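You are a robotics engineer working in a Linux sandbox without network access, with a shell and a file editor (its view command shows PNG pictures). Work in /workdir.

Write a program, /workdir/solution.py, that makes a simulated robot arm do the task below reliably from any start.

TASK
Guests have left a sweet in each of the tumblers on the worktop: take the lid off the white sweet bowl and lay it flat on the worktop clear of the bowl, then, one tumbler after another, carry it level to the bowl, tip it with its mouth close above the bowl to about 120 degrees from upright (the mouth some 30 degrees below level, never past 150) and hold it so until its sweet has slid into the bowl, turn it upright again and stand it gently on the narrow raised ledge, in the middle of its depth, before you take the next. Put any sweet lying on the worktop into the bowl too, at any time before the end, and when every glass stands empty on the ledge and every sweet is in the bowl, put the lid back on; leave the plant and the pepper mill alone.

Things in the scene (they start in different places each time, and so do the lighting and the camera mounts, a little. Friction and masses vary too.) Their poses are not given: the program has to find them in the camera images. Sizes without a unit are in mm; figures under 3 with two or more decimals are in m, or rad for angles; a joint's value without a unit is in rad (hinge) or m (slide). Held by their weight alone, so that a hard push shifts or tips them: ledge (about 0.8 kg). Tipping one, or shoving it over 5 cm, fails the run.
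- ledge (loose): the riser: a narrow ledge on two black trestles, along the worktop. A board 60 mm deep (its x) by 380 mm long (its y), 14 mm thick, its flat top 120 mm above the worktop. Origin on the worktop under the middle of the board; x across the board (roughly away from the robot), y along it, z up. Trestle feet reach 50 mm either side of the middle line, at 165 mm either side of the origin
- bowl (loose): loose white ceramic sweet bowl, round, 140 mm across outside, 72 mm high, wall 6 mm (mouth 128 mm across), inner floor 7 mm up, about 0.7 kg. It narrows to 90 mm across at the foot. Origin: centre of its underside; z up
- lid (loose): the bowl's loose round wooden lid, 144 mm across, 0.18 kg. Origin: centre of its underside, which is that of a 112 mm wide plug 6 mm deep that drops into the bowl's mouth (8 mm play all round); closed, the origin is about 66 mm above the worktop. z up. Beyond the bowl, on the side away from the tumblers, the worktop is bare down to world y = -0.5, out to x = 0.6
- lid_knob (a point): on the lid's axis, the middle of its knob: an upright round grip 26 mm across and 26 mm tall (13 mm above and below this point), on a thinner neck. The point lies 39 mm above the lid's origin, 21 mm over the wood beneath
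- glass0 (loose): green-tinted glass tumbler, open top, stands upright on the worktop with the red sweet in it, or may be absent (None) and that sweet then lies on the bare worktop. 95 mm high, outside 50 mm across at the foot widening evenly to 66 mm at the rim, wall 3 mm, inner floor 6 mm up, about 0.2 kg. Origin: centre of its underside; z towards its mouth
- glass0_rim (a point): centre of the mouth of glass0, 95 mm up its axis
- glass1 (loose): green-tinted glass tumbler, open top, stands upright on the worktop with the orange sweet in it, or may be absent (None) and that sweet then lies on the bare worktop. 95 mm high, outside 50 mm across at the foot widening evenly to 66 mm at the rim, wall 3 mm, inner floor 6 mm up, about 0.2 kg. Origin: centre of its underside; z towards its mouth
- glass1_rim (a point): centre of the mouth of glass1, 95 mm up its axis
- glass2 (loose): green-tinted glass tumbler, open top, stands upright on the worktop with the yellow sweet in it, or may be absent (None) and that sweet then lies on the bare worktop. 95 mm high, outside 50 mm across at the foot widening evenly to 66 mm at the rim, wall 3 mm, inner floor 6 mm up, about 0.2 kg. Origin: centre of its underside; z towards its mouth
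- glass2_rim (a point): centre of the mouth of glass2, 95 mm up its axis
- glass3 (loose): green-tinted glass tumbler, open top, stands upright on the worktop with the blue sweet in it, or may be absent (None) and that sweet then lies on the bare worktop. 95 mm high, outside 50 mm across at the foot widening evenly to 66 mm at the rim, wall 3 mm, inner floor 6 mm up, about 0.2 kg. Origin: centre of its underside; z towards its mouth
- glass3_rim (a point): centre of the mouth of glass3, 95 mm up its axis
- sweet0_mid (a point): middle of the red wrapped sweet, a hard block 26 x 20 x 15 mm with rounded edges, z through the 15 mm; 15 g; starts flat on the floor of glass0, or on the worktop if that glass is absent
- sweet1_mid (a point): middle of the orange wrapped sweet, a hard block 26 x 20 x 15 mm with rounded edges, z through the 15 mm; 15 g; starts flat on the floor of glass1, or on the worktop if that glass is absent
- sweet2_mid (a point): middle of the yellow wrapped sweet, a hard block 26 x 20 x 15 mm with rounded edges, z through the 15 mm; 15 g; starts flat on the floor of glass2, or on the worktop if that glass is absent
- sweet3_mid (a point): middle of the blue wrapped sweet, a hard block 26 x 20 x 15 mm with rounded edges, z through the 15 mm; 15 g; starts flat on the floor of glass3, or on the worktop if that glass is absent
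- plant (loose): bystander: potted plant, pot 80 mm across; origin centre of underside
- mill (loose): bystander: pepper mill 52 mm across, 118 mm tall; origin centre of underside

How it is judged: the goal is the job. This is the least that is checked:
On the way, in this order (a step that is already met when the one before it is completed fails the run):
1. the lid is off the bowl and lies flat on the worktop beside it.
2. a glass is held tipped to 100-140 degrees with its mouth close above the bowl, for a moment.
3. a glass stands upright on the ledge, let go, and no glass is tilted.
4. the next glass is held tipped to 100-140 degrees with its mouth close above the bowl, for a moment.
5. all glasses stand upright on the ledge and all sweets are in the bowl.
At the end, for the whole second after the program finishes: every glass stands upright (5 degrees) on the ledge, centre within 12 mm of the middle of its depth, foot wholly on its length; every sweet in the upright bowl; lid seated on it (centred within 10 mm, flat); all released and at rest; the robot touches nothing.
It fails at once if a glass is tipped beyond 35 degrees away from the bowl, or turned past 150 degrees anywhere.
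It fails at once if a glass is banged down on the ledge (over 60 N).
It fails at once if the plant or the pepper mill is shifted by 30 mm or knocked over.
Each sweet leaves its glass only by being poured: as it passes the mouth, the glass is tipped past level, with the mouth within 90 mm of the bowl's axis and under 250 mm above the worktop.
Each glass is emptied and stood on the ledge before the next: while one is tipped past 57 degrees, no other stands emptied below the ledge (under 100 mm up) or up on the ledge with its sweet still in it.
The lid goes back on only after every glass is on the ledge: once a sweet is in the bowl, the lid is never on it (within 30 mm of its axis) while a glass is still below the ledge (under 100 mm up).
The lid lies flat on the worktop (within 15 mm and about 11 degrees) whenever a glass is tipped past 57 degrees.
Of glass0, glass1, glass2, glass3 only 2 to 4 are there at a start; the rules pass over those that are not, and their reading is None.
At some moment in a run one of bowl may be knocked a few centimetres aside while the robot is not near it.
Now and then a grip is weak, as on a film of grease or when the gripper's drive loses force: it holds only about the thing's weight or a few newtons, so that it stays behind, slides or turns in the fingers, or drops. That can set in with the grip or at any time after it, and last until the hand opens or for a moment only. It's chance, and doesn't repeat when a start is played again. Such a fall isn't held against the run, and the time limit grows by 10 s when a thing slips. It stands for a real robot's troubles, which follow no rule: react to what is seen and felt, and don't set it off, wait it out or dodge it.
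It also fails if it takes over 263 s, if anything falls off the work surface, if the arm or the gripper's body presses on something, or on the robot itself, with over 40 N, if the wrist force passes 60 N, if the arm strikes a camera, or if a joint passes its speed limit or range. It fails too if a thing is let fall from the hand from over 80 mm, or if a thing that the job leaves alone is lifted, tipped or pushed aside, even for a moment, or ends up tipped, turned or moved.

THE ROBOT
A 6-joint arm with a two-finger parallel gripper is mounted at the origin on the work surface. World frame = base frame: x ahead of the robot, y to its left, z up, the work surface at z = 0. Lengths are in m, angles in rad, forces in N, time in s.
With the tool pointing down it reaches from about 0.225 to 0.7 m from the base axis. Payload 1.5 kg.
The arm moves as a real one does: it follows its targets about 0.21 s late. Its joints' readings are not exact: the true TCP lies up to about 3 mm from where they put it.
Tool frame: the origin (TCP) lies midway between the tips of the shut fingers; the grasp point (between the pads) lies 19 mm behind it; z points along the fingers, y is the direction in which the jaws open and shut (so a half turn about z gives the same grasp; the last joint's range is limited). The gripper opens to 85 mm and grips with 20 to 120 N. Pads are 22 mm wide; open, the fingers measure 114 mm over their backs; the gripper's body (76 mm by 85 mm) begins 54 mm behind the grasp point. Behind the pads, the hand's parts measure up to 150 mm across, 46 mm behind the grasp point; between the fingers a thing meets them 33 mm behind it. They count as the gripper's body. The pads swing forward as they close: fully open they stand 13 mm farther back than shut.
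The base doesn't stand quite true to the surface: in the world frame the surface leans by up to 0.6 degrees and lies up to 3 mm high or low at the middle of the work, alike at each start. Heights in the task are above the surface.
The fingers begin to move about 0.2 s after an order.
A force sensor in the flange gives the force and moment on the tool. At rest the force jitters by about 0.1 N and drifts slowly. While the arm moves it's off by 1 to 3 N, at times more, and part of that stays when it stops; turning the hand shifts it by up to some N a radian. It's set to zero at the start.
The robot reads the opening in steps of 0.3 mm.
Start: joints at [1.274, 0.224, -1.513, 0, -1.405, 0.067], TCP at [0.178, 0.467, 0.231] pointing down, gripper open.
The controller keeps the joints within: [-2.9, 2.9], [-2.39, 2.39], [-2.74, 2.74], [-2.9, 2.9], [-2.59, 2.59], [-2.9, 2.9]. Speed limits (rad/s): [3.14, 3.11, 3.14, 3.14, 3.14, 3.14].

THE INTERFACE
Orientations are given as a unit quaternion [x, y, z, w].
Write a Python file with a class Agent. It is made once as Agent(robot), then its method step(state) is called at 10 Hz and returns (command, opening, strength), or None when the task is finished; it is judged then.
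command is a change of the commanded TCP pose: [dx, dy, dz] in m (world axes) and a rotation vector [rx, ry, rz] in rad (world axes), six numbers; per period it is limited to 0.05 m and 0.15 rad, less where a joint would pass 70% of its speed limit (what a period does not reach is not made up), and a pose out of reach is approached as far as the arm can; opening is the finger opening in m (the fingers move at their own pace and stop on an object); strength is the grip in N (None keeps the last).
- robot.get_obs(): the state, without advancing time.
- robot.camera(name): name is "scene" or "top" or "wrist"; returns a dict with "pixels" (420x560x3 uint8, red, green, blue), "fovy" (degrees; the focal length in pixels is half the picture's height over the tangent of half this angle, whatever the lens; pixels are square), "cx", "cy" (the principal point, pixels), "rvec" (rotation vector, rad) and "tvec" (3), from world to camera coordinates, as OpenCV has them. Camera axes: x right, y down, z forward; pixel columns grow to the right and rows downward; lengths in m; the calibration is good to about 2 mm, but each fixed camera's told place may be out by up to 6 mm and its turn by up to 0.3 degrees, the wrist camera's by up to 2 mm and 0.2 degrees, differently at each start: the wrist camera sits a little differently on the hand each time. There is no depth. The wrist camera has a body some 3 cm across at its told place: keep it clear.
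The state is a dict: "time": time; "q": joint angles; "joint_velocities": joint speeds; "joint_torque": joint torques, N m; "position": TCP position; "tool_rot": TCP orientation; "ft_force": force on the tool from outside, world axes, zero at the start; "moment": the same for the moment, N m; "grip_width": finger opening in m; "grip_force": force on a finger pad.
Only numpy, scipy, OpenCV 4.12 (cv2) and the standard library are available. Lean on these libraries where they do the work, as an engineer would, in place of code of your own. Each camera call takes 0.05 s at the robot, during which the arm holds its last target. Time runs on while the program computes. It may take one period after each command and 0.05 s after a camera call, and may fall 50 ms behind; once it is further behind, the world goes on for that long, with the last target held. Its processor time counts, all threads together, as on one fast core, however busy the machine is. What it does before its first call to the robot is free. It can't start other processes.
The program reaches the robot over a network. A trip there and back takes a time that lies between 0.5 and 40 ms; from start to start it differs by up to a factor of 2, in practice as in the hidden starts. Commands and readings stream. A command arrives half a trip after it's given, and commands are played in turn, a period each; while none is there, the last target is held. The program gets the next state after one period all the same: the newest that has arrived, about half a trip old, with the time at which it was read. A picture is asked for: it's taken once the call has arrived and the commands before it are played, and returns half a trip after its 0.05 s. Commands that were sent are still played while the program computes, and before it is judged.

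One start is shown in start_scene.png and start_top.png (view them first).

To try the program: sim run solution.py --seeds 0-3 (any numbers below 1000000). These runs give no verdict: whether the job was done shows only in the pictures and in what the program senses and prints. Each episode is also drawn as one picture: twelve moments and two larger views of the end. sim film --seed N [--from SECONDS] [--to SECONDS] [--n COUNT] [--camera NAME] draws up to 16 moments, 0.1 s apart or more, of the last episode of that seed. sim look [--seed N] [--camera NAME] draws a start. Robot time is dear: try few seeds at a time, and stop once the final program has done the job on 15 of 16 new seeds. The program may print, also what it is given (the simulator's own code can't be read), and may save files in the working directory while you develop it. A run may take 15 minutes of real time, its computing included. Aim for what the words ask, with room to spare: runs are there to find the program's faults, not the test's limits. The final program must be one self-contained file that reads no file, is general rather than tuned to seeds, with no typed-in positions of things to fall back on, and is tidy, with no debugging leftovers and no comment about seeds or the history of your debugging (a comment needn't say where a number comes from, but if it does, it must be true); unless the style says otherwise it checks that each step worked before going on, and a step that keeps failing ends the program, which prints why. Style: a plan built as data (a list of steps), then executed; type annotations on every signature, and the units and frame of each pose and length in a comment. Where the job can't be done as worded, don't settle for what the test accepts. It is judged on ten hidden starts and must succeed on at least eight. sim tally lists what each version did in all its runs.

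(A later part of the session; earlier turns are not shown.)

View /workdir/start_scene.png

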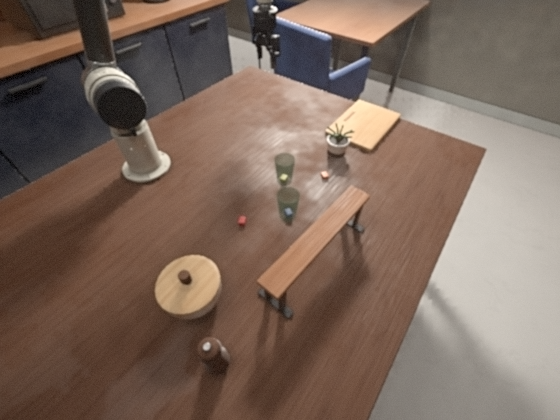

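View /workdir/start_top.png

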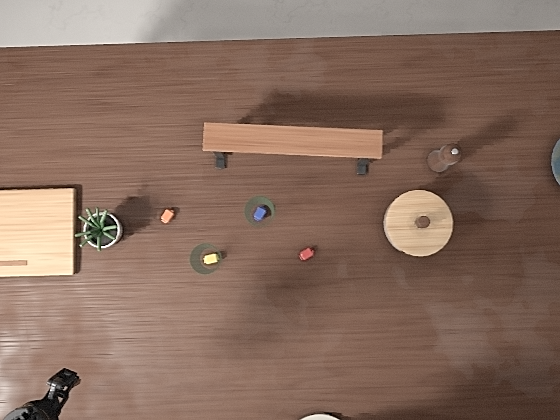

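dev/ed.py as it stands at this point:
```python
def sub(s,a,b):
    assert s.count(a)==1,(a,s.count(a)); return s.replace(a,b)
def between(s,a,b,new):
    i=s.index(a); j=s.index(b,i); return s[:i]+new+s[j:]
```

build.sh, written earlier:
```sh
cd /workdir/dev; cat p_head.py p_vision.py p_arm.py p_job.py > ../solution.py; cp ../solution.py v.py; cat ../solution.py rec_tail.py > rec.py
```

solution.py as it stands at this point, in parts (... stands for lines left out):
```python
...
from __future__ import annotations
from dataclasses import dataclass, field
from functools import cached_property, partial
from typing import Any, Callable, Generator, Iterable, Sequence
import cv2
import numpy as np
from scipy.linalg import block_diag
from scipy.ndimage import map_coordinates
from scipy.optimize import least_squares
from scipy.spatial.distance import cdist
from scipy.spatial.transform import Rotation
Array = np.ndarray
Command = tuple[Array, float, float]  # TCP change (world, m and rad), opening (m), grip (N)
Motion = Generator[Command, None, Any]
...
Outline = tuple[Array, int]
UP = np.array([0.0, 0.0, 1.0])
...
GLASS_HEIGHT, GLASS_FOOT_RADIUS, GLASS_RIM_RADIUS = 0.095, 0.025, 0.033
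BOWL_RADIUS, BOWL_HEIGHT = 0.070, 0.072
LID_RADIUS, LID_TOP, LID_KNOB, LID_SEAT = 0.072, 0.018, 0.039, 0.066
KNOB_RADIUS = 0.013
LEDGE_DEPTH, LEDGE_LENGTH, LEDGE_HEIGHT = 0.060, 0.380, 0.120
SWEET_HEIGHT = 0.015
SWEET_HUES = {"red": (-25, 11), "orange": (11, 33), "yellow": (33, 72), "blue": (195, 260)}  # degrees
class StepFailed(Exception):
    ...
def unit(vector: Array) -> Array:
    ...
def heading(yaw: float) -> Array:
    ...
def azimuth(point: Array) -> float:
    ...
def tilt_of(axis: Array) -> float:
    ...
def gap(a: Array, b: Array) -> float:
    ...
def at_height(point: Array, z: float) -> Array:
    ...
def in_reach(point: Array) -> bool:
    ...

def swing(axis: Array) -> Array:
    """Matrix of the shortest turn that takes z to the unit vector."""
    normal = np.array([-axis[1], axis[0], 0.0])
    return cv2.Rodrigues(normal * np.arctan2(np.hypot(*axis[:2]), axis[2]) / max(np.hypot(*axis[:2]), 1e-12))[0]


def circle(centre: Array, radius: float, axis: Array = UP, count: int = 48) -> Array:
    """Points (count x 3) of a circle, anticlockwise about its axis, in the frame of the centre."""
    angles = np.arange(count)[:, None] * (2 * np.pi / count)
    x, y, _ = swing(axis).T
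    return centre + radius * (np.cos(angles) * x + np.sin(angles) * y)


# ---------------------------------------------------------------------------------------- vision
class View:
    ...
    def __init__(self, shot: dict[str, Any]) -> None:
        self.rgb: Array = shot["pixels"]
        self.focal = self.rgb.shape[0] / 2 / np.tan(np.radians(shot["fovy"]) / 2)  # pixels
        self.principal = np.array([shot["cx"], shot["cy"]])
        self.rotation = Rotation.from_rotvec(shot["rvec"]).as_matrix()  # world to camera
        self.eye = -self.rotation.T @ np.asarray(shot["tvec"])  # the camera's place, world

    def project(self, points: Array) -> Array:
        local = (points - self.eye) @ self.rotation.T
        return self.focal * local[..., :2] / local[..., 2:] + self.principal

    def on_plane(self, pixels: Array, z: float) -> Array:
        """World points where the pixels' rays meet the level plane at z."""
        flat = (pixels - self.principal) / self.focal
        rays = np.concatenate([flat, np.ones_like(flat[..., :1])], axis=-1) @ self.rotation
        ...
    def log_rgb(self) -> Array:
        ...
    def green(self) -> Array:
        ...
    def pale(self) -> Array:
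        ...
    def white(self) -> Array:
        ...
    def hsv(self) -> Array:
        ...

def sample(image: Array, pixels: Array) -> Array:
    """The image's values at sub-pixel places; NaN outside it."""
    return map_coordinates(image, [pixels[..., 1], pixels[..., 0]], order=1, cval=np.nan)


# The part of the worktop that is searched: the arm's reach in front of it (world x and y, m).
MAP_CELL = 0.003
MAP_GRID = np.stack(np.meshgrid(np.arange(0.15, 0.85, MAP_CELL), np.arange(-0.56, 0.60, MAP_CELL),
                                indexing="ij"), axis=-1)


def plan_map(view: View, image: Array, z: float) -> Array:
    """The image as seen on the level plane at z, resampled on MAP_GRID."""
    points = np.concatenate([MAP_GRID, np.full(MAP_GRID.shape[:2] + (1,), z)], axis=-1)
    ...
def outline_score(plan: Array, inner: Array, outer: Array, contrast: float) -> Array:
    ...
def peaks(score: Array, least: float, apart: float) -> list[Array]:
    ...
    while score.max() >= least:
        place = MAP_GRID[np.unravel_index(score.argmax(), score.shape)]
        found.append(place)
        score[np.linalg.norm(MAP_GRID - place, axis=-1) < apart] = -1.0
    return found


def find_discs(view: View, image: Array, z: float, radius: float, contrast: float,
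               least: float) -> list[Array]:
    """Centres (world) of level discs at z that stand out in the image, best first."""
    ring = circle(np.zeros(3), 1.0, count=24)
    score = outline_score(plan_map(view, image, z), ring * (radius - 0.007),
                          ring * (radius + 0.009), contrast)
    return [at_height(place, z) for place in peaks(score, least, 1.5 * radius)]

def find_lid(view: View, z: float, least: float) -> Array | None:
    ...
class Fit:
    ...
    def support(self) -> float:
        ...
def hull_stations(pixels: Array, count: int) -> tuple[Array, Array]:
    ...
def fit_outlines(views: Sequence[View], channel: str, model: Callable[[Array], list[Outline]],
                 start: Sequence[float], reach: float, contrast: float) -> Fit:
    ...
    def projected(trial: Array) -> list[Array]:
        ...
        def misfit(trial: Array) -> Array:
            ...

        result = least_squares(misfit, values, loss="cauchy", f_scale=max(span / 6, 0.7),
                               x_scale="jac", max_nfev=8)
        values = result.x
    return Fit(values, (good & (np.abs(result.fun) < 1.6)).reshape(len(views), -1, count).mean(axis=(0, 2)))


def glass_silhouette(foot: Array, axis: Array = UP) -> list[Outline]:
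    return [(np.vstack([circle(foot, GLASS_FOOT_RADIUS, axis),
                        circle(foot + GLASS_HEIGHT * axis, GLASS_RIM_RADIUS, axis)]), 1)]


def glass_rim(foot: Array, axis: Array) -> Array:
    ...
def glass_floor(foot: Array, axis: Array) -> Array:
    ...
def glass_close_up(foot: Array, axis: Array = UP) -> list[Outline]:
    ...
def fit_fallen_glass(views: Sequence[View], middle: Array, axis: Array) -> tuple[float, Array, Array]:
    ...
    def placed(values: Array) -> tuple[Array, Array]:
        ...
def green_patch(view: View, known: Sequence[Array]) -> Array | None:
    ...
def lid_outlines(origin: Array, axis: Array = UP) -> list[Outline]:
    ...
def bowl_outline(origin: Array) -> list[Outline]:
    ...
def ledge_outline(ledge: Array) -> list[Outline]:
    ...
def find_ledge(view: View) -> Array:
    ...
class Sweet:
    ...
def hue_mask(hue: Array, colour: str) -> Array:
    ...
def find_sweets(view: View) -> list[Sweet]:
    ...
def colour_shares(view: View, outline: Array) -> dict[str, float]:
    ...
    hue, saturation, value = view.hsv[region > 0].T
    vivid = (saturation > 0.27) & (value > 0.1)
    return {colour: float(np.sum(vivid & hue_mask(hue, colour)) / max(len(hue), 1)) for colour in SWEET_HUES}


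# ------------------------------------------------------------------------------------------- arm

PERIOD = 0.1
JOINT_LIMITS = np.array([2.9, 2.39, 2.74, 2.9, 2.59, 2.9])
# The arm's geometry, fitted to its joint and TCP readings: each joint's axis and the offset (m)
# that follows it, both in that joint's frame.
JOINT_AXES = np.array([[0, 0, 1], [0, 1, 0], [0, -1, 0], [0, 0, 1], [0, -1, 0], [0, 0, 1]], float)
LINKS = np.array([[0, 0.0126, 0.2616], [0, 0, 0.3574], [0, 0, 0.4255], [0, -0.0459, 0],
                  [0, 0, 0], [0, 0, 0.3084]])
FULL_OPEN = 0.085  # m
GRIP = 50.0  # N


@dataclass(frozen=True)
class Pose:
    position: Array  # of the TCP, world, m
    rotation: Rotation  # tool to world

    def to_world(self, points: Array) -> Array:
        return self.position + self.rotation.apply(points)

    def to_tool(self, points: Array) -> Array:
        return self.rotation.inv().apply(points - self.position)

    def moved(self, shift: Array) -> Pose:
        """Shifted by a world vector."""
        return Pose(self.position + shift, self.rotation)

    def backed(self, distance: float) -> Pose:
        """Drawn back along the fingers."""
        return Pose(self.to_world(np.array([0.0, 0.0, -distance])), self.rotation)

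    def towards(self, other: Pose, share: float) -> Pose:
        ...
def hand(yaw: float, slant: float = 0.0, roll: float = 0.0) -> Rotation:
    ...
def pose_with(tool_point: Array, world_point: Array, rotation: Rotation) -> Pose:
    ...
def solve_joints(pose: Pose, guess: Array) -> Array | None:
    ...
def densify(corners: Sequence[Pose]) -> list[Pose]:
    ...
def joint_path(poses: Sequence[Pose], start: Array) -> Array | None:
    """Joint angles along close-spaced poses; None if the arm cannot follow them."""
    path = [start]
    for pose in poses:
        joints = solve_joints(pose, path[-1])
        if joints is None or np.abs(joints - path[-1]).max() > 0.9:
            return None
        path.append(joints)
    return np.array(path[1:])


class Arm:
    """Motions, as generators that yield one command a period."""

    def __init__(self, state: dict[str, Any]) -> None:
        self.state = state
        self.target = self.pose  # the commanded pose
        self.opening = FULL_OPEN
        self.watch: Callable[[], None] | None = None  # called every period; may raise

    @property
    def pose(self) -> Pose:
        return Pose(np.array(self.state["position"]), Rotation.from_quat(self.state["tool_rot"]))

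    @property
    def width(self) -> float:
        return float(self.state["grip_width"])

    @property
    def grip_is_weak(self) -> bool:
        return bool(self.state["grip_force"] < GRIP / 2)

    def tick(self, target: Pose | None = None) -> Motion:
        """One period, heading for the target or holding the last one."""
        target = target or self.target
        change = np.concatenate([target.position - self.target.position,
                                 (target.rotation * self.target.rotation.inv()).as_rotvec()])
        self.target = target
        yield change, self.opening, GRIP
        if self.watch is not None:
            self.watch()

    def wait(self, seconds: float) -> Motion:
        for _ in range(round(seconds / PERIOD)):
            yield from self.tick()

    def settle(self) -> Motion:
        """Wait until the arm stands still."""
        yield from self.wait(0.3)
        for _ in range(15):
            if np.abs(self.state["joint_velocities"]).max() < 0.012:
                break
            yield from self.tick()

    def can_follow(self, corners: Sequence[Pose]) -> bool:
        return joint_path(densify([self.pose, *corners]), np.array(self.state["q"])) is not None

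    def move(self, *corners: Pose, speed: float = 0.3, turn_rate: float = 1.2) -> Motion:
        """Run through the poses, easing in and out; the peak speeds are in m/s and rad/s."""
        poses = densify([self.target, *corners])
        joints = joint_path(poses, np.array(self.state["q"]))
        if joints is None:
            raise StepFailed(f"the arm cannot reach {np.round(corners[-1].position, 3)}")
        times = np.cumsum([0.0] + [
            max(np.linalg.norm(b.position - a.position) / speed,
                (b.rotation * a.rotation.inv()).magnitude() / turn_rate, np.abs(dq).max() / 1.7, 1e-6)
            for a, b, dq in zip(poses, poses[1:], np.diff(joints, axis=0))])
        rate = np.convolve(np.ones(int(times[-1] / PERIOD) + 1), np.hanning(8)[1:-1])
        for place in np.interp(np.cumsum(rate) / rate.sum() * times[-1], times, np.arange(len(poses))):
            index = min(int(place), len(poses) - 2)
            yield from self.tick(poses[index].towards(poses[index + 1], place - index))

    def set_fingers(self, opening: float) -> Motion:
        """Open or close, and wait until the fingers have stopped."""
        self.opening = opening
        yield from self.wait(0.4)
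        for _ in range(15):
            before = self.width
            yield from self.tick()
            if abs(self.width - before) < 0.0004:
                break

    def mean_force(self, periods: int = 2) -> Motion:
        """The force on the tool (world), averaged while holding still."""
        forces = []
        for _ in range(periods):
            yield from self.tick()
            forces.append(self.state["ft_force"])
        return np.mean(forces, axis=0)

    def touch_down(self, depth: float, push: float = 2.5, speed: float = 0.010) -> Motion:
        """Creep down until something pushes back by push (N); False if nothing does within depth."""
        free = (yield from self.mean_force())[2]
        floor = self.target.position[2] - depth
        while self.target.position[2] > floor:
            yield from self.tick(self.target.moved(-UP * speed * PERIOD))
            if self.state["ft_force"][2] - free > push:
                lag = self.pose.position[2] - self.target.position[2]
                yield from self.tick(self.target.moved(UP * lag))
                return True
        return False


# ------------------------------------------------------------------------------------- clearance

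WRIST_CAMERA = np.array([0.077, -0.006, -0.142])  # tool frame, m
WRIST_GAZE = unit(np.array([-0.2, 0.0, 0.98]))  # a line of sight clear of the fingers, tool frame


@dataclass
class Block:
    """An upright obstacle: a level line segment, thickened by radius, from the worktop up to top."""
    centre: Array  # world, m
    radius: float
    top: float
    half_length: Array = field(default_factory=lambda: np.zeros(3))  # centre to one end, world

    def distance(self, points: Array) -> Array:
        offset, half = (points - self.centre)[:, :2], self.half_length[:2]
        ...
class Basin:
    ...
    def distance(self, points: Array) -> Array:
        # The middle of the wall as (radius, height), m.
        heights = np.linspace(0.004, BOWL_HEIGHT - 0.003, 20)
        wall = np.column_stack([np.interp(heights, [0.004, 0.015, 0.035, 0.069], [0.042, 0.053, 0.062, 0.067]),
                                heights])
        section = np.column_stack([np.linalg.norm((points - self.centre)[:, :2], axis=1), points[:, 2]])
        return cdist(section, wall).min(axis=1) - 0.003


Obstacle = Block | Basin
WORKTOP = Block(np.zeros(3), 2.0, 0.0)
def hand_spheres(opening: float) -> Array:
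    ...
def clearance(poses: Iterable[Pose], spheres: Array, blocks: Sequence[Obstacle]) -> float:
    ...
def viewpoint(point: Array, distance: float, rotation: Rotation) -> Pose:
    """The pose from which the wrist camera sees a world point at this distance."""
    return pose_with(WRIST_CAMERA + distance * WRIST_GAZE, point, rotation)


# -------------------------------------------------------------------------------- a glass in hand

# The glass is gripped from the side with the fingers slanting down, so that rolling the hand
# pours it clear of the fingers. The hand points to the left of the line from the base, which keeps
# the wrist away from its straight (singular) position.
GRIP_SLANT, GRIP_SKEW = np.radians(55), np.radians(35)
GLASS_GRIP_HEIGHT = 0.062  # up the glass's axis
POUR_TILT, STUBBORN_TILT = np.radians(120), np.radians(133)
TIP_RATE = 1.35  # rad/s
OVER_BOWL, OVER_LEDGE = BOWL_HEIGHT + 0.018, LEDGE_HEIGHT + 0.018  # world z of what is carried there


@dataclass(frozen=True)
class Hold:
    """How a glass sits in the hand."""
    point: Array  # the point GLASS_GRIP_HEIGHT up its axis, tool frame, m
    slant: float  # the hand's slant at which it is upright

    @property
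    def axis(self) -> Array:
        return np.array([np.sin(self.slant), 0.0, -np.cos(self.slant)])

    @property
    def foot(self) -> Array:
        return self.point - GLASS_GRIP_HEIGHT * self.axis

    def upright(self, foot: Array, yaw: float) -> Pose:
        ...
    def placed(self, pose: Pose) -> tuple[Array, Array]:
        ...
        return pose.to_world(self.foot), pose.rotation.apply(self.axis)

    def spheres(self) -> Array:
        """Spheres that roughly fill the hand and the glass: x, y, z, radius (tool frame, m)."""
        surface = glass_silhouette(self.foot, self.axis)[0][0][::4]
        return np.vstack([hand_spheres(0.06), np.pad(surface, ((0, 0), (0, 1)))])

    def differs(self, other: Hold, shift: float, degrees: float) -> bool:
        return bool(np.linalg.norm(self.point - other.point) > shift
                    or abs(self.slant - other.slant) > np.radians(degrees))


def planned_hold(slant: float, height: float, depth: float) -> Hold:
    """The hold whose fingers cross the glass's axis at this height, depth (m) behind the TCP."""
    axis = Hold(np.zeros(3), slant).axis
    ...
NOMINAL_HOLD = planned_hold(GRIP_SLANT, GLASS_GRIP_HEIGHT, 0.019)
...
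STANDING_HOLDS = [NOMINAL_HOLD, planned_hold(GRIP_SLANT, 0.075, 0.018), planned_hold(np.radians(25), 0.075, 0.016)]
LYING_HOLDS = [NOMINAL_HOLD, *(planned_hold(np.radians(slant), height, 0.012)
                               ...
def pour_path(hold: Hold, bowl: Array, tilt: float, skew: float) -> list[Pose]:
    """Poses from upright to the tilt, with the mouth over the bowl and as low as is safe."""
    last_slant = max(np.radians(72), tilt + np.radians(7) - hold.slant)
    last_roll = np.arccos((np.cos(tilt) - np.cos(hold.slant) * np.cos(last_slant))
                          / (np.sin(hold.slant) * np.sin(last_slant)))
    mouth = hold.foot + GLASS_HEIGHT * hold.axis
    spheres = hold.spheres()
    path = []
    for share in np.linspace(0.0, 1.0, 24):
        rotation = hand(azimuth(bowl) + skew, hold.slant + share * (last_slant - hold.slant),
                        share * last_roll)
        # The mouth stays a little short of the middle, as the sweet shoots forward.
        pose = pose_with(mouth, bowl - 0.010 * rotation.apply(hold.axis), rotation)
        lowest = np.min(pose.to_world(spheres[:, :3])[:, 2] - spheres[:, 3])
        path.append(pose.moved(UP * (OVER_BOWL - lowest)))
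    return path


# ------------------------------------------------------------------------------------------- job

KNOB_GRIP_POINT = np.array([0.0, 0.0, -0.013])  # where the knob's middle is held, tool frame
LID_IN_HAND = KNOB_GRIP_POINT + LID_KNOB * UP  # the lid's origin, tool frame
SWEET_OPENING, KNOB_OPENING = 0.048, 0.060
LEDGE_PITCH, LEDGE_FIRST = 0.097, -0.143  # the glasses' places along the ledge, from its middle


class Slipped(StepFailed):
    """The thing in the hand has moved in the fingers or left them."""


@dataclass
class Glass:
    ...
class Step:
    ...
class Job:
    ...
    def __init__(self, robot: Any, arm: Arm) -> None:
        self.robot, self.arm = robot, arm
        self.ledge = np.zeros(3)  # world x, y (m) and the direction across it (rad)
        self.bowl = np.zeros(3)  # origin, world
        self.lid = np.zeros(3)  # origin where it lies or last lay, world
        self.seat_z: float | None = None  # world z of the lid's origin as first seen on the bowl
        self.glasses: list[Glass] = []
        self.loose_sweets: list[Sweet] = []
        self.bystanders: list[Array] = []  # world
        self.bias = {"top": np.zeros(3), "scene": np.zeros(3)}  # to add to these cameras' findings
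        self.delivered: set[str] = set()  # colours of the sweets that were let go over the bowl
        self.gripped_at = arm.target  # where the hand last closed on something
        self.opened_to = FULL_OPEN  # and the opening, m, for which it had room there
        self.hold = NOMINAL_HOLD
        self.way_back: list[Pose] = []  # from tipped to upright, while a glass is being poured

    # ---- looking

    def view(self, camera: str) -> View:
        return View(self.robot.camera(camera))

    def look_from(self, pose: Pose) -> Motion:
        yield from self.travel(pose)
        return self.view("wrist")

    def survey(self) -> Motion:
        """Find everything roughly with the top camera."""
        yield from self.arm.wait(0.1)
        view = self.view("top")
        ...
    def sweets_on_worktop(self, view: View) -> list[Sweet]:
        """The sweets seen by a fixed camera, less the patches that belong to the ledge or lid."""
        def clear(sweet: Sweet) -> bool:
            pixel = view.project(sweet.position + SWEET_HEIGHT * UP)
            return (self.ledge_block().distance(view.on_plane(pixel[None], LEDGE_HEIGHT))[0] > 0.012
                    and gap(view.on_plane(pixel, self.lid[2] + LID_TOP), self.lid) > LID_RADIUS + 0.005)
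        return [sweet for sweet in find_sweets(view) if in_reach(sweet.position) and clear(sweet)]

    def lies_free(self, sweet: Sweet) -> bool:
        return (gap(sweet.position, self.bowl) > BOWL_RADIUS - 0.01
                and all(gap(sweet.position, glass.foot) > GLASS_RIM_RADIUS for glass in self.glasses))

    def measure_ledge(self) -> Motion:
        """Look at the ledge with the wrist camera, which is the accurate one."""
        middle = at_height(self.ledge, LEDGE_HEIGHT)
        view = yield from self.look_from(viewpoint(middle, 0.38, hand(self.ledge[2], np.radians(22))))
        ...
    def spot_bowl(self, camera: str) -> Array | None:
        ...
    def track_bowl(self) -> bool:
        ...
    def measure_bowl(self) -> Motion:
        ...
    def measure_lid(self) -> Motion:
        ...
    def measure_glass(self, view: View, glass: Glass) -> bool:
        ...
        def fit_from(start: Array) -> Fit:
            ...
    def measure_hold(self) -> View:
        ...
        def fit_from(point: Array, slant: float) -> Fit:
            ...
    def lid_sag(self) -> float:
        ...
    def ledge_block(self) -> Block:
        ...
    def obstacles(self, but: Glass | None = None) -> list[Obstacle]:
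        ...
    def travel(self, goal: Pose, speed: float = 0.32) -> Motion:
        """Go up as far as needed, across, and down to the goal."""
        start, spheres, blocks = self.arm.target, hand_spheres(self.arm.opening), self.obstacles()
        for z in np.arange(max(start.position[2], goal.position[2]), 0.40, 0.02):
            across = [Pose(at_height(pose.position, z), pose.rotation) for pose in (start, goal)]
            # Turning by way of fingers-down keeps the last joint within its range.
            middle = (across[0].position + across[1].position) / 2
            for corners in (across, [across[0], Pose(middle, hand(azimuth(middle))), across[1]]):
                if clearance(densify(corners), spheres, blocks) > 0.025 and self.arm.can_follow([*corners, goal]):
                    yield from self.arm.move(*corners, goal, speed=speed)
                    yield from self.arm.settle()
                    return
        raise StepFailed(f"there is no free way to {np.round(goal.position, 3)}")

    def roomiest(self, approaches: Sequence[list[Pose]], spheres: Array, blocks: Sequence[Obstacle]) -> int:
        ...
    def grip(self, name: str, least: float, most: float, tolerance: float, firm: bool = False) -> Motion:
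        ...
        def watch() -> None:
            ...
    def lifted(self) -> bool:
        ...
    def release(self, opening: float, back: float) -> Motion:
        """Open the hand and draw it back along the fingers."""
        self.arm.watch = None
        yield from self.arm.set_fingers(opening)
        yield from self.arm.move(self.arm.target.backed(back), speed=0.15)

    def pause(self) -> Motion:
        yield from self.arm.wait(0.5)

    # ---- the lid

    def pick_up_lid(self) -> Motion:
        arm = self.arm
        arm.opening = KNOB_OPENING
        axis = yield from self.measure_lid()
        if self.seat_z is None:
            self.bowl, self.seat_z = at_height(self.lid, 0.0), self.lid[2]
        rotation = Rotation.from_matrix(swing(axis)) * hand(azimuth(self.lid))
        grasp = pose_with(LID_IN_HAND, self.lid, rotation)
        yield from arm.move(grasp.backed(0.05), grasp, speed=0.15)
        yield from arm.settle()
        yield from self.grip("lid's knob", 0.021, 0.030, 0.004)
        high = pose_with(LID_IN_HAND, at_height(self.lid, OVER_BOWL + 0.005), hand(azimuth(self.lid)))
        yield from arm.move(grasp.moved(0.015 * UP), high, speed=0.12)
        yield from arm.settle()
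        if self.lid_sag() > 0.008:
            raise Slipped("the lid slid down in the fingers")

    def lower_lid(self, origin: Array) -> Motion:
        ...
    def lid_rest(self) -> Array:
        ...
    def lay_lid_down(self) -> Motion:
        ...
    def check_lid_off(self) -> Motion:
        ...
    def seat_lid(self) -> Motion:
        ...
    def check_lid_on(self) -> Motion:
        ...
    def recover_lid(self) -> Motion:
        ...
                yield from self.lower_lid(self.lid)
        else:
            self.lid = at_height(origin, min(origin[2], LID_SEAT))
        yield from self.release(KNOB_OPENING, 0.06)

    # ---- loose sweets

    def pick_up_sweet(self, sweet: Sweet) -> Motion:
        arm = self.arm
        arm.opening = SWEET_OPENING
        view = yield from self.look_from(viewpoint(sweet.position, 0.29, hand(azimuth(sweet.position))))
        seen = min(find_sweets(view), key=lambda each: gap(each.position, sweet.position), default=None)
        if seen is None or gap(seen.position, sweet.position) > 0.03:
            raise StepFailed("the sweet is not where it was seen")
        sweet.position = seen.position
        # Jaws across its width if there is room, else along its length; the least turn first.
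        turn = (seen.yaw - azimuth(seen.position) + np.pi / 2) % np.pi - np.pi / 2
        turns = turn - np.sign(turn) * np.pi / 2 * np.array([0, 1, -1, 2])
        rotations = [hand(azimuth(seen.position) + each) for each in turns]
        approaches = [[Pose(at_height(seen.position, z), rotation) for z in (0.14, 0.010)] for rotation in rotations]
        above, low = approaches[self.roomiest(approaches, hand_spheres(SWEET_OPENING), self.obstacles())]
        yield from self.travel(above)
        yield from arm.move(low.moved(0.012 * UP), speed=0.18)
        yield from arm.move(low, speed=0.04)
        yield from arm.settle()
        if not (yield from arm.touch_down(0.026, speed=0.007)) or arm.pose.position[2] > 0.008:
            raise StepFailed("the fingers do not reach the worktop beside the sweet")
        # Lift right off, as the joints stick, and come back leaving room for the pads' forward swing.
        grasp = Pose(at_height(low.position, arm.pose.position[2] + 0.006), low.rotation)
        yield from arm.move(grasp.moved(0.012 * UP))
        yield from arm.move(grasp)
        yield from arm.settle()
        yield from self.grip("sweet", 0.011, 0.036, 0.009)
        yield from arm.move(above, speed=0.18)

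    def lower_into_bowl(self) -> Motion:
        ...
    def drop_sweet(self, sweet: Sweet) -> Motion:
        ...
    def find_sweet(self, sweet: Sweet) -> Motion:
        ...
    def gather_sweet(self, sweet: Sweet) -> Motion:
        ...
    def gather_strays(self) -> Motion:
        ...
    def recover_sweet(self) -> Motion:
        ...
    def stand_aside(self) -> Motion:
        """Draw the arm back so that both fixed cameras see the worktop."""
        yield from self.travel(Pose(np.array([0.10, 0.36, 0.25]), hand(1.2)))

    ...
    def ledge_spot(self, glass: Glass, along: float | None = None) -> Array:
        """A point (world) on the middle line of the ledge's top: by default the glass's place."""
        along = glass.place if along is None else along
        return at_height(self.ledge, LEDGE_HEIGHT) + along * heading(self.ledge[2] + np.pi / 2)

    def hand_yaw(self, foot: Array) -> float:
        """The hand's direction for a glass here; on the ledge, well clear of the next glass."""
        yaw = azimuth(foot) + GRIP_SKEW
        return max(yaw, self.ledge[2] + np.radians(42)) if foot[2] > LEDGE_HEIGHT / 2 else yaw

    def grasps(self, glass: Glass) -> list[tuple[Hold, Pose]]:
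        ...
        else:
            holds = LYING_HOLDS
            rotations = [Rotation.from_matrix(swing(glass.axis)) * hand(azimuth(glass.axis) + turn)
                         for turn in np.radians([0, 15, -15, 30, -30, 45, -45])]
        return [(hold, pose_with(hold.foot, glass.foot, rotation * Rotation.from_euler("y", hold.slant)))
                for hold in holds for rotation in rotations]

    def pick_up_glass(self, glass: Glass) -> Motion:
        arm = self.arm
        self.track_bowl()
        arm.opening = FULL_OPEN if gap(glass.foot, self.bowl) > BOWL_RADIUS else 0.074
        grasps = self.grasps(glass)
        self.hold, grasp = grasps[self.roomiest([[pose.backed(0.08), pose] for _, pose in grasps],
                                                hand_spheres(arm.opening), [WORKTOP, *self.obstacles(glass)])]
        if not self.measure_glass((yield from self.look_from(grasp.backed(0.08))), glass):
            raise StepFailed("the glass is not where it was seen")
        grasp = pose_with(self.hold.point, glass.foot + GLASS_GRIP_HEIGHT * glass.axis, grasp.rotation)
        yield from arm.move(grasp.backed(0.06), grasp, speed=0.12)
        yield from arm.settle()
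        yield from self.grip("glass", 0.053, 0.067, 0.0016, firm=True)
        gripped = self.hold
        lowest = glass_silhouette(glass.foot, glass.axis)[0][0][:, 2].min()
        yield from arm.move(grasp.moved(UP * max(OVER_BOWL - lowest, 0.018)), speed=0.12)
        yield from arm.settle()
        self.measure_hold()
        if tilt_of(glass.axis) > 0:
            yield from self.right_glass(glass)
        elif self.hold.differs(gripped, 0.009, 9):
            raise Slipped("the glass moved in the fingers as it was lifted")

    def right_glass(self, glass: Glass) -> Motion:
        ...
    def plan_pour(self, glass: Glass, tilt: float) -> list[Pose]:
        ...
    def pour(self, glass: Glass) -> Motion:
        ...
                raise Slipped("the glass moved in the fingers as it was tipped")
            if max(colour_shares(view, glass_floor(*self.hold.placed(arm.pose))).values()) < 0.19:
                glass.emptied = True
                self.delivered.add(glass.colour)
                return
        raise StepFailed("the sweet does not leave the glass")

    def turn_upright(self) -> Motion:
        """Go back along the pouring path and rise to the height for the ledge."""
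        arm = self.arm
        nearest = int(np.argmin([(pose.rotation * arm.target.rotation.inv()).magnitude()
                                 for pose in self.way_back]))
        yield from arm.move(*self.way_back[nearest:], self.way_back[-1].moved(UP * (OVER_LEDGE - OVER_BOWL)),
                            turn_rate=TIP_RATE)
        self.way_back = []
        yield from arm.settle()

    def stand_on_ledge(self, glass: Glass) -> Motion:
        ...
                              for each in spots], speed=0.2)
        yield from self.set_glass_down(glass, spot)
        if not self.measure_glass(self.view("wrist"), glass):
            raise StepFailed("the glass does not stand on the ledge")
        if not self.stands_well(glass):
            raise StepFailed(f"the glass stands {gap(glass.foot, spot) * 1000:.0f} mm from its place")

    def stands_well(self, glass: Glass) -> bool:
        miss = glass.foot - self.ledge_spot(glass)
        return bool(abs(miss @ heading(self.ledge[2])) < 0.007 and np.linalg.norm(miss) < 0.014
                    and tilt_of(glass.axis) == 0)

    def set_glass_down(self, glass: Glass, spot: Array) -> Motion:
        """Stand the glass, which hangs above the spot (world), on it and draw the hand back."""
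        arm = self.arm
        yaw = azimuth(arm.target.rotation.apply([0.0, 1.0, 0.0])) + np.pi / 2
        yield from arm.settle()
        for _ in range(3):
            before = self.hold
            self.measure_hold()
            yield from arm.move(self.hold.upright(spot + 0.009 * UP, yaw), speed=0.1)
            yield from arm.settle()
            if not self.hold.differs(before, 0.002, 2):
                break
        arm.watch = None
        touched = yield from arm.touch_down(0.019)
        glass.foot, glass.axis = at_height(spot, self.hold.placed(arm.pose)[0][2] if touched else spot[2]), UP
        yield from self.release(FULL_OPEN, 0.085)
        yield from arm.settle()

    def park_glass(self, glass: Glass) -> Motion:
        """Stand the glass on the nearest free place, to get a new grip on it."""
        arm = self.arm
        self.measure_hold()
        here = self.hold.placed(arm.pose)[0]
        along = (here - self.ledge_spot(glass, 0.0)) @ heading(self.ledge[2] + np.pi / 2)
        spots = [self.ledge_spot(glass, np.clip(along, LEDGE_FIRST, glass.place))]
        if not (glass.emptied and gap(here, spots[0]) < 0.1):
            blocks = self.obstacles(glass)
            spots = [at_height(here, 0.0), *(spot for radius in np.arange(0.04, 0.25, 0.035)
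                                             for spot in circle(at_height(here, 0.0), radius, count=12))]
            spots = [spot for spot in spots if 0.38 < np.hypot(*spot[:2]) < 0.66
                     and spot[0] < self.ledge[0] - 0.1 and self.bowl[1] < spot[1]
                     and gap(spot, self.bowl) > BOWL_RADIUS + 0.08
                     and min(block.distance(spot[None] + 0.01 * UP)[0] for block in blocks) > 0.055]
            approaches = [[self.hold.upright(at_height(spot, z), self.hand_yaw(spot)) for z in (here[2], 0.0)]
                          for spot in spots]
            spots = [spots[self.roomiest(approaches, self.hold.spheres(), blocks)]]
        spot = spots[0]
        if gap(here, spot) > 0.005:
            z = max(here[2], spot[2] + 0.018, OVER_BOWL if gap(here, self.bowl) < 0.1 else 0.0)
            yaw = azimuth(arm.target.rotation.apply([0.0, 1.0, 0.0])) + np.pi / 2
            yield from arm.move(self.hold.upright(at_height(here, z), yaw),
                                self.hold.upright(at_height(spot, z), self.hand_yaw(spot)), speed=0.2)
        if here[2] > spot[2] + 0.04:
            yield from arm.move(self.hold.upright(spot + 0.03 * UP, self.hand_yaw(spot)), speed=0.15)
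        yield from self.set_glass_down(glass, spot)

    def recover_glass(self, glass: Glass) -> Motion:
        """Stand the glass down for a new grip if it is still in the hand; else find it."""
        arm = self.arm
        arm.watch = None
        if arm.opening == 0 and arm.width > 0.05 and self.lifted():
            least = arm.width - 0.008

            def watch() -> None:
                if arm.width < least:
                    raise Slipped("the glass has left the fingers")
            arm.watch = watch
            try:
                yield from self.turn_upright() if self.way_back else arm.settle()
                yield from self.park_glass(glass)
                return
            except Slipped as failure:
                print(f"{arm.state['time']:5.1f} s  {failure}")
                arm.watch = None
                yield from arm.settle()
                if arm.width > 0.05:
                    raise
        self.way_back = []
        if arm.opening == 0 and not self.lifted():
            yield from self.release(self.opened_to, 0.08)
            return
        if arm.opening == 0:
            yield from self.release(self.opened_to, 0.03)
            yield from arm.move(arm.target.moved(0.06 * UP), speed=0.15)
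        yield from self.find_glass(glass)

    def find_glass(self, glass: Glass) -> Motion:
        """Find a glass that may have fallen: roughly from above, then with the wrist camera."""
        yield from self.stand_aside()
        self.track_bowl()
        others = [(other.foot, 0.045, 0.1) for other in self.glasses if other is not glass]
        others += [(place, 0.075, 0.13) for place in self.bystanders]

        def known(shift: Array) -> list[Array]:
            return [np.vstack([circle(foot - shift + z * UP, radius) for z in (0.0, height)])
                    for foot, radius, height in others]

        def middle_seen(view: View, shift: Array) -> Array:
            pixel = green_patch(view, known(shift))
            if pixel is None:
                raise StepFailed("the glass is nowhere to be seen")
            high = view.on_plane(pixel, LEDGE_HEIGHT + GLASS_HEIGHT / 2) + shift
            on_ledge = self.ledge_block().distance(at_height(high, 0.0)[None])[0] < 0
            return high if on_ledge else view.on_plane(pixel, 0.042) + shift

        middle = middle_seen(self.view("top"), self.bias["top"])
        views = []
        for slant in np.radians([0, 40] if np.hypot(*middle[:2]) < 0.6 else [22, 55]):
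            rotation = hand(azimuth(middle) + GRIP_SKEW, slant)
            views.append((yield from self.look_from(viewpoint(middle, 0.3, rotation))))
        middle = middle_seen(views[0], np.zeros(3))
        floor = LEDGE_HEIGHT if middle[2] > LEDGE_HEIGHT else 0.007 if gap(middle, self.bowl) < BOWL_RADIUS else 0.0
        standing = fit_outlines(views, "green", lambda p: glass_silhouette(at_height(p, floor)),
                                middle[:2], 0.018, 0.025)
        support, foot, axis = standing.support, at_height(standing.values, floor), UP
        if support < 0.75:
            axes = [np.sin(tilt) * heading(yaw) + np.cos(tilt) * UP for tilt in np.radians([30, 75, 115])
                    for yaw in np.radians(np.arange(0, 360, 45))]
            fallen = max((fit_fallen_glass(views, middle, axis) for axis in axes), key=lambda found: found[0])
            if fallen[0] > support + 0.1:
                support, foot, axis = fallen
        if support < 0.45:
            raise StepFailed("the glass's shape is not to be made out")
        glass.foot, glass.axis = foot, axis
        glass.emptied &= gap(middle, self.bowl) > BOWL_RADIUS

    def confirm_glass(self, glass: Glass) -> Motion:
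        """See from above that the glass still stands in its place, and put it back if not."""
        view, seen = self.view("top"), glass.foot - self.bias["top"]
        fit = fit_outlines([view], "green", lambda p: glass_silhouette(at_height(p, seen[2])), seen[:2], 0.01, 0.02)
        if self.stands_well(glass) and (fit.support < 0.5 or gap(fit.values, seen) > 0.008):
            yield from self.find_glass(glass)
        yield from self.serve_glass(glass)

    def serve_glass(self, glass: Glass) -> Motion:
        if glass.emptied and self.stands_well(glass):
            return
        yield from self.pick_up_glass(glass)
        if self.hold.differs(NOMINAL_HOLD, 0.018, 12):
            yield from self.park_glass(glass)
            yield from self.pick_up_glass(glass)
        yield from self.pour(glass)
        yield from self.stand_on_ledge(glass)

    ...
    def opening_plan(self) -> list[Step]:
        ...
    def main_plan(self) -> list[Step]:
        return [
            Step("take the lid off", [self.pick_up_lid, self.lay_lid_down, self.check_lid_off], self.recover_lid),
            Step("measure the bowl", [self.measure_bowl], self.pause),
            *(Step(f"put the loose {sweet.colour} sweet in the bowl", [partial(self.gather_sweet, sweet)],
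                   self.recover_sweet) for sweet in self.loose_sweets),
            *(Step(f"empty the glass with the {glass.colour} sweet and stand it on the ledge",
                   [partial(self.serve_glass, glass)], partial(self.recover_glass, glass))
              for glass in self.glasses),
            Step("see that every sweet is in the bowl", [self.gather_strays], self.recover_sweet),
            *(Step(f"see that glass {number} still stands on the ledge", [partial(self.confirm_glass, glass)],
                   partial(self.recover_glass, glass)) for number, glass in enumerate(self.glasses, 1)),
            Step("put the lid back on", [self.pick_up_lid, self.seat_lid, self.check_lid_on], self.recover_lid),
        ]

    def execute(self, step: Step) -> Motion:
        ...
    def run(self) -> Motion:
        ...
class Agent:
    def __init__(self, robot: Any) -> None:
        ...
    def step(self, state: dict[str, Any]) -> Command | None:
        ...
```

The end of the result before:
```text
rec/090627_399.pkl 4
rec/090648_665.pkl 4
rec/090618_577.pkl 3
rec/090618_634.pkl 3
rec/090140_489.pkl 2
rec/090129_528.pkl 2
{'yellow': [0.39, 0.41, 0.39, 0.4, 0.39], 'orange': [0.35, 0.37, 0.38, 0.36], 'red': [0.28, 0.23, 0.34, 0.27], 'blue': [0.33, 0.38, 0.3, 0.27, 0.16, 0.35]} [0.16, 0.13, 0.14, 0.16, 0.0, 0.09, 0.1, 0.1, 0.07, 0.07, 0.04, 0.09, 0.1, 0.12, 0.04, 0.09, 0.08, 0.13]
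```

```bash
cd /workdir/dev; python3 - <<'E'
from ed import *
s=open('p_job.py').read()
s=between(s,"    def pour(","    def turn_upright",'''    def carry_to_bowl(self, glass: Glass) -> Motion:
        """Carry the glass level to where the pour starts, swerving if something is in the way."""
        self.track_bowl()
        for _ in range(2):
            start, goal = self.arm.target, self.plan_pour(glass, POUR_TILT)[0]
            swerves = [np.zeros(3), -0.05 * heading(self.ledge[2]), 0.04 * UP]
            routes = [[start, start.towards(goal, 0.2).moved(each), start.towards(goal, 0.7).moved(each), goal]
                      for each in swerves]
            route = routes[self.roomiest([each[1:] for each in routes], self.hold.spheres(), self.obstacles(glass))]
            yield from self.arm.move(*route, speed=0.2)
            yield from self.arm.settle()
            if not self.track_bowl():
                break

    def sweet_share(self, glass: Glass) -> float:
        """Measure the hold; returns how much of the glass's floor shows its sweet's colour."""
        view = self.measure_hold()
        return colour_shares(view, glass_floor(*self.hold.placed(self.arm.pose)))[glass.colour]

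    def shows_in_bowl(self, colour: str) -> bool:
        """Whether a fixed camera sees this colour on the bowl's floor."""
        return any(colour_shares(self.view(camera), circle(at_height(self.bowl - bias, 0.02), 0.045))[colour] > 0.02
                   for camera, bias in self.bias.items())

    def pour(self, glass: Glass) -> Motion:
        """Tip the glass over the bowl until its sweet has left it, and turn it upright again."""
        arm, lifted = self.arm, self.hold
        full = self.sweet_share(glass)
        if self.hold.differs(lifted, 0.004, 5):
            raise Slipped("the glass moved in the fingers on the way to the bowl")
        for tilt in (POUR_TILT, STUBBORN_TILT, STUBBORN_TILT):
            path = self.plan_pour(glass, tilt)
            self.way_back = path[::-1]
            yield from arm.move(*path, turn_rate=TIP_RATE)
            yield from arm.wait(1.0)
            for _ in range(5):
                rim = glass_rim(*self.hold.placed(arm.pose))
                if colour_shares(self.view("wrist"), rim)[glass.colour] < 0.02:
                    break
                yield from arm.wait(0.4)
            yield from self.turn_upright()
            left = self.sweet_share(glass)
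            if self.hold.differs(lifted, 0.008, 10):
                raise Slipped("the glass moved in the fingers as it was tipped")
            # A sweet in the bowl may show through the glass's floor, but at under half the size.
            if left < max(0.6 * full, 0.1) or self.shows_in_bowl(glass.colour):
                glass.emptied = True
                self.delivered.add(glass.colour)
                return
        raise StepFailed("the sweet does not leave the glass")

''')
s=sub(s,"        yield from self.pour(glass)\n","        if not glass.emptied:\n            yield from self.carry_to_bowl(glass)\n            yield from self.pour(glass)\n")
s=sub(s,'''    def serve_glass(self, glass: Glass) -> Motion:
''','''    def serve_glass(self, glass: Glass) -> Motion:
        """Do what is left of picking the glass up, emptying it and standing it on the ledge."""
''')
s=sub(s,"        if self.hold.differs(NOMINAL_HOLD, 0.018, 12):\n","        if self.hold.differs(NOMINAL_HOLD, 0.018, 12):  # the grip on a fallen glass is not fit for pouring\n")
s=sub(s,'''        yaw = azimuth(arm.target.rotation.apply([0.0, 1.0, 0.0])) + np.pi / 2
        yield from arm.settle()
''','''        yaw = arm.target.yaw
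        yield from arm.settle()
''')
s=sub(s,'''            yield from arm.move(self.hold.upright(spot + 0.009 * UP, yaw), speed=0.1)
''','''            hover = np.clip(self.hold.placed(arm.pose)[0][2] - spot[2], 0.002, 0.009)
            yield from arm.move(self.hold.upright(spot + hover * UP, yaw), speed=0.1)
''')
s=between(s,"    def park_glass(","    def recover_glass",'''    def free_spot(self, glass: Glass, here: Array) -> Array:
        """The place (world) nearest to here on the tumblers' part of the worktop with room to regrip."""
        blocks, below = self.obstacles(glass), at_height(here, 0.0)
        spots = [below, *(spot for radius in np.arange(0.04, 0.25, 0.035) for spot in circle(below, radius, count=12))]
        spots = [spot for spot in spots
                 if 0.38 < np.hypot(*spot[:2]) < 0.66 and spot[0] < self.ledge[0] - 0.09 and spot[1] > self.bowl[1]
                 and gap(spot, self.bowl) > BOWL_RADIUS + 0.08
                 and min(block.distance(spot[None] + 0.01 * UP)[0] for block in blocks) > 0.055]
        approaches = [[self.hold.upright(at_height(spot, z), self.hand_yaw(spot)) for z in (here[2], 0.0)]
                      for spot in spots]
        return spots[self.roomiest(approaches, self.hold.spheres(), blocks)]

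    def park_glass(self, glass: Glass) -> Motion:
        """Stand the glass on the nearest free place, to get a new grip on it."""
        arm = self.arm
        self.measure_hold()
        here = self.hold.placed(arm.pose)[0]
        along = (here - self.ledge_spot(glass, 0.0)) @ heading(self.ledge[2] + np.pi / 2)
        on_ledge = self.ledge_spot(glass, np.clip(along, LEDGE_FIRST, glass.place))
        if np.linalg.norm(here - glass.foot) < 0.03:
            spot = glass.foot
        elif glass.emptied and gap(here, on_ledge) < 0.1:
            spot = on_ledge
        else:
            spot = self.free_spot(glass, here)
        if gap(here, spot) > 0.015:
            z = max(here[2], spot[2] + 0.018, OVER_BOWL if gap(here, self.bowl) < 0.1 else 0.0)
            yield from arm.move(self.hold.upright(at_height(here, z), arm.target.yaw),
                                self.hold.upright(at_height(spot, z), self.hand_yaw(spot)), speed=0.2)
        if here[2] > spot[2] + 0.04:
            yield from arm.move(self.hold.upright(spot + 0.03 * UP, self.hand_yaw(spot)), speed=0.15)
        yield from self.set_glass_down(glass, spot)

''')
# docstrings with units and frames
s=sub(s,'''    def look_from(self, pose: Pose) -> Motion:
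''','''    def look_from(self, pose: Pose) -> Motion:
        """Go to the pose; returns the wrist camera's view."""
''')
s=sub(s,'''    def lies_free(self, sweet: Sweet) -> bool:
''','''    def lies_free(self, sweet: Sweet) -> bool:
        """Whether the sweet is neither in the bowl nor in a glass."""
''')
s=sub(s,'''"""Go up as far as needed, across, and down to the goal."""''','''"""Go up as far as needed, across, and down to the goal, at up to speed (m/s)."""''')
s=sub(s,'''"""Open the hand and draw it back along the fingers."""''','''"""Open the hand to opening (m) and draw it back (m) along the fingers."""''')
s=sub(s,'''    def pick_up_lid(self) -> Motion:
''','''    def pick_up_lid(self) -> Motion:
        """Grip the knob and lift the lid, level, to above the bowl's rim."""
''')
s=sub(s,'''    def pick_up_sweet(self, sweet: Sweet) -> Motion:
''','''    def pick_up_sweet(self, sweet: Sweet) -> Motion:
        """Look at the sweet from close by, feel for the worktop beside it, grip it and lift it."""
''')
s=sub(s,'''    def pick_up_glass(self, glass: Glass) -> Motion:
''','''    def pick_up_glass(self, glass: Glass) -> Motion:
        """Look at the glass from close by, grip it and lift it, upright, to the carrying height."""
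''')
s=sub(s,'''    def stands_well(self, glass: Glass) -> bool:
''','''    def stands_well(self, glass: Glass) -> bool:
        """Whether the glass is upright at its place, within 7 mm of the ledge's middle line."""
''')
s=sub(s,'''"""A point (world) on the middle line of the ledge's top: by default the glass's place."""''','''"""The world point along (m) from the middle of the ledge's top; by default the glass's place."""''')
s=sub(s,'''"""The hand's direction for a glass here; on the ledge, well clear of the next glass."""''','''"""The hand's yaw for a glass at this world point; on the ledge, well clear of the next glass."""''')
s=sub(s,'''Pose(np.array([0.10, 0.36, 0.25]), hand(1.2)))''','''ASIDE)''')
s=sub(s,"SWEET_OPENING, KNOB_OPENING = 0.048, 0.060\n","SWEET_OPENING, KNOB_OPENING, IN_BOWL_OPENING = 0.048, 0.060, 0.074  # of the fingers, m\nASIDE = Pose(np.array([0.10, 0.36, 0.25]), hand(1.2))  # a hand pose (world) out of the cameras' way\n")
s=sub(s,"else 0.074\n","else IN_BOWL_OPENING\n")
s=sub(s,"from its middle\n","from its middle, m\n")
s=sub(s,"KNOB_GRIP_POINT = np.array([0.0, 0.0, -0.013])  # where the knob's middle is held, tool frame\nLID_IN_HAND = KNOB_GRIP_POINT + LID_KNOB * UP  # the lid's origin, tool frame","LID_IN_HAND = np.array([0.0, 0.0, LID_KNOB - 0.013])  # the held lid's origin, tool frame, m")
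s=sub(s,"GLASS_GRIP_HEIGHT = 0.062  # up the glass's axis","GLASS_GRIP_HEIGHT = 0.062  # up the glass's axis, m")
s=sub(s,"# world z of what is carried there","# least world z of a load there, m")
s=sub(s,'''    radius: float
    top: float
''','''    radius: float  # m
    top: float  # world z, m
''')
s=sub(s,"# centre to one end, world\n\n    def distance(self, points: Array) -> Array:\n","# centre to one end, world, m\n\n    def distance(self, points: Array) -> Array:\n        \"\"\"Distances (m) from world points; negative inside.\"\"\"\n")
s=sub(s,"        # The middle of the wall as (radius, height), m.","        \"\"\"Distances (m) from world points to the wall, whose middle is given as (radius, height).\"\"\"")
s=sub(s,'''    def axis(self) -> Array:
''','''    def axis(self) -> Array:
        """Towards the mouth, tool frame."""
''')
s=sub(s,'''    def foot(self) -> Array:
''','''    def foot(self) -> Array:
        """Middle of the underside, tool frame, m."""
''')
s=sub(s,'''degrees: float) -> bool:
''','''degrees: float) -> bool:
        """Whether the glass sits more than shift (m) or degrees away in the other hold."""
''')
s=sub(s,'''"""Poses from upright to the tilt, with the mouth over the bowl and as low as is safe."""''','''"""Poses from upright to the tilt, with the mouth over the bowl (world) and as low as is safe."""''')
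s=sub(s,"        self.bowl = np.zeros(3)  # origin, world\n        self.lid = np.zeros(3)  # origin where it lies or last lay, world\n","        self.bowl = np.zeros(3)  # origin, world, m\n        self.lid = np.zeros(3)  # origin where it lies or last lay, world, m\n")
s=sub(s,"self.bystanders: list[Array] = []  # world","self.bystanders: list[Array] = []  # plants to keep clear of, world, m")
s=sub(s,"# to add to these cameras' findings","# to add to what they see, world, m")
s=sub(s,'''        others = [(other.foot, 0.045, 0.1)''','''        # The other green things, as (foot in the world, radius, height), m.
        others = [(other.foot, 0.045, 0.1)''')
s=sub(s,"Step(\"see that every sweet","Step(\"see that every sweet")
open('p_job.py','w').write(s)
s=open('p_arm.py').read()
s=sub(s,'''    def to_world(self, points: Array) -> Array:
        return self.position + self.rotation.apply(points)

    def to_tool(self, points: Array) -> Array:
        return self.rotation.inv().apply(points - self.position)
''','''    @property
    def yaw(self) -> float:
        """The yaw, as in hand(), of a pose that is not rolled."""
        return azimuth(self.rotation.apply([0.0, 1.0, 0.0])) + np.pi / 2

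    def to_world(self, points: Array) -> Array:
        """Points of the tool frame in the world, m."""
        return self.position + self.rotation.apply(points)
''')
s=sub(s,"Shifted by a world vector.","Shifted by a world vector (m).")
s=sub(s,"Drawn back along the fingers.","Drawn back along the fingers by a distance (m).")
s=sub(s,"PERIOD = 0.1\n","PERIOD = 0.1  # s\n")
s=sub(s,"2.59, 2.9])\n","2.59, 2.9])  # rad, either way\n")
s=sub(s,"Open or close, and wait","Open or close to opening (m), and wait")
s=sub(s,'"""Creep down until something pushes back by push (N); False if nothing does within depth."""','"""Creep down (m/s) until something pushes back by push (N); False if nothing does in depth (m)."""')
s=sub(s,"        self.opening = FULL_OPEN\n","        self.opening = FULL_OPEN  # the commanded opening, m\n")
open('p_arm.py','w').write(s)
s=open('p_vision.py').read()
s=sub(s,'''    def project(self, points: Array) -> Array:
''','''    def project(self, points: Array) -> Array:
        """Pixels of world points."""
''')
s=sub(s,"MAP_CELL = 0.003\n","MAP_CELL = 0.003  # m\n")
s=sub(s,"def glass_silhouette(","# The models below take an origin or foot (world, m) and a unit axis (world).\n\ndef glass_silhouette(")
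open('p_vision.py','w').write(s)
E
cat >> rec_tail.py <<'E'
def _wrap():
    ll=Job.lower_lid
    def lower_lid(s,o):
        z=yield from ll(s,o); print('   lid z',round((z-o[2])*1000,1)); return z
    Job.lower_lid=lower_lid
    ss=Job.sweet_share
    def sweet_share(s,g):
        x=ss(s,g); s.dbg=getattr(s,'dbg',[])+[round(x,2)]
        if s.arm.pose.position[2]>.17:
            print('   share',g.colour,s.dbg[-2:],[round(colour_shares(s.view(c),circle(at_height(s.bowl-b,.02),.045))[g.colour],3) for c,b in s.bias.items()])
        return x
    Job.sweet_share=sweet_share
_wrap()
E
. ./build.sh; awk 'length>120{print FNR": "length}' ../solution.py; cd ..; sim run dev/rec.py --seeds 204-207 | grep -v "done: \(surv\|meas\|see that gl\)"
```

```text
seed 204: ran (150.16 s, 1.15 s of it while the program computed)
  peaks (forces smoothed over 0.04 s; joint_speed as a share of its limit): {'wrist_N': 20.88, 'joint_speed': 0.52}
  printed:
       lid z -0.2
     17.8 s  done: take the lid off
       share yellow [0.42, 0.08] [0.038, 0.048]
     45.2 s  done: empty the glass with the yellow sweet and stand it on the ledge
       share blue [0.36, 0.0] [0.03, 0.092]
     70.2 s  done: empty the glass with the blue sweet and stand it on the ledge
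       share orange [0.4, 0.0] [0.039, 0.07]
     94.0 s  done: empty the glass with the orange sweet and stand it on the ledge
    102.9 s  failed: empty the glass with the red sweet and stand it on the ledge: the glass slips in the fingers
       share red [0.34, 0.0] [0.001, 0.113]
    131.7 s  done: empty the glass with the red sweet and stand it on the ledge
    134.1 s  done: see that every sweet is in the bowl
       lid z -0.9
    148.5 s  done: put the lid back on
    REC /workdir/dev/rec/091324_284.pkl miss [[-1.4, 2.0, -1.8], [-0.4, 1.4, -1.6], [-0.4, 1.4, -0.6], [-0.4, 0.9, 0.9]] lid [ 0.2  0.1 -0.4]
seed 205: ran (131.21 s, 0.4 s of it while the program computed)
  peaks (forces smoothed over 0.04 s; joint_speed as a share of its limit): {'wrist_N': 14.9, 'joint_speed': 0.52}
  printed:
       lid z 1.2
     17.5 s  done: take the lid off
       share red [0.26, 0.0] [0.0, 0.075]
     43.5 s  done: empty the glass with the red sweet and stand it on the ledge
       share blue [0.35, 0.0] [0.069, 0.063]
     65.9 s  done: empty the glass with the blue sweet and stand it on the ledge
       share yellow [0.38, 0.0] [0.073, 0.082]
     89.1 s  done: empty the glass with the yellow sweet and stand it on the ledge
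       share orange [0.34, 0.0] [0.011, 0.194]
    112.8 s  done: empty the glass with the orange sweet and stand it on the ledge
    115.1 s  done: see that every sweet is in the bowl
       lid z -0.3
    129.6 s  done: put the lid back on
    REC /workdir/dev/rec/091302_597.pkl miss [[-1.6, 1.9, 1.0], [-0.8, 1.7, 0.9], [-0.6, 1.8, 2.5], [-0.1, 0.6, 2.7]] lid [ 0.6  0.5 -0.5]
seed 206: ran (131.1 s, 0.54 s of it while the program computed)
  peaks (forces smoothed over 0.04 s; joint_speed as a share of its limit): {'wrist_N': 16.9, 'joint_speed': 0.5}
  printed:
       lid z -0.5
     17.8 s  done: take the lid off
     37.1 s  done: put the loose blue sweet in the bowl
     42.3 s  failed: empty the glass with the red sweet and stand it on the ledge: the glass slips in the fingers
       share red [0.07, 0.0] [0.048, 0.101]
     65.7 s  done: empty the glass with the red sweet and stand it on the ledge
       share orange [0.38, 0.03] [0.086, 0.115]
     89.3 s  done: empty the glass with the orange sweet and stand it on the ledge
       share yellow [0.39, 0.17] [0.084, 0.131]
    112.9 s  done: empty the glass with the yellow sweet and stand it on the ledge
    115.2 s  done: see that every sweet is in the bowl
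       lid z -0.0
    129.5 s  done: put the lid back on
    REC /workdir/dev/rec/091255_265.pkl miss [[-1.6, 1.4, 1.1], [-0.0, 1.2, 0.4], [-0.3, 1.0, 1.9]] lid [ 0.  -0.2 -0. ]
seed 207: stopped at 98.85 s: the program stopped with an error, or used up its computing time (98.85 s, 2.09 s of it while the program computed)
  peaks (forces smoothed over 0.04 s; joint_speed as a share of its limit): {'wrist_N': 1.96, 'joint_speed': 0.31}
  printed:
    Traceback (most recent call last):
      File "/workdir/dev/rec.py", line 1551, in step
        print('REC',f,'miss',[np.round((g.foot-j.ledge_spot(g))*1000,1).tolist() for g in j.glasses],'lid',np.round((j.lid-at_height(j.bowl,j.seat_z))*1000,1))
                                                                                                                     ~~~~~^~~~~~~~~~~~~~~~~~~~~~~~~~~
    TypeError: unsupported operand type(s) for -: 'float' and 'NoneType'
      3.4 s  failed: measure the ledge: the wrist camera does not find the ledge's edges
      4.9 s  failed: measure the ledge: the wrist camera does not find the ledge's edges
     23.5 s  failed: take the lid off: the lid is not to be seen
     42.3 s  failed: take the lid off: the lid is not to be seen
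     61.0 s  failed: take the lid off: the lid is not to be seen
     79.8 s  failed: take the lid off: the lid is not to be seen
     98.6 s  failed: take the lid off: the lid is not to be seen
    Giving up: could not take the lid off in 5 tries.
seed 204 drawn, picture: /workdir/pics/film_78_204.png
seed 205 drawn, picture: /workdir/pics/film_78_205.png
seed 206 drawn, picture: /workdir/pics/film_78_206.png
seed 207 drawn, picture: /workdir/pics/film_78_207.png
4 run
```

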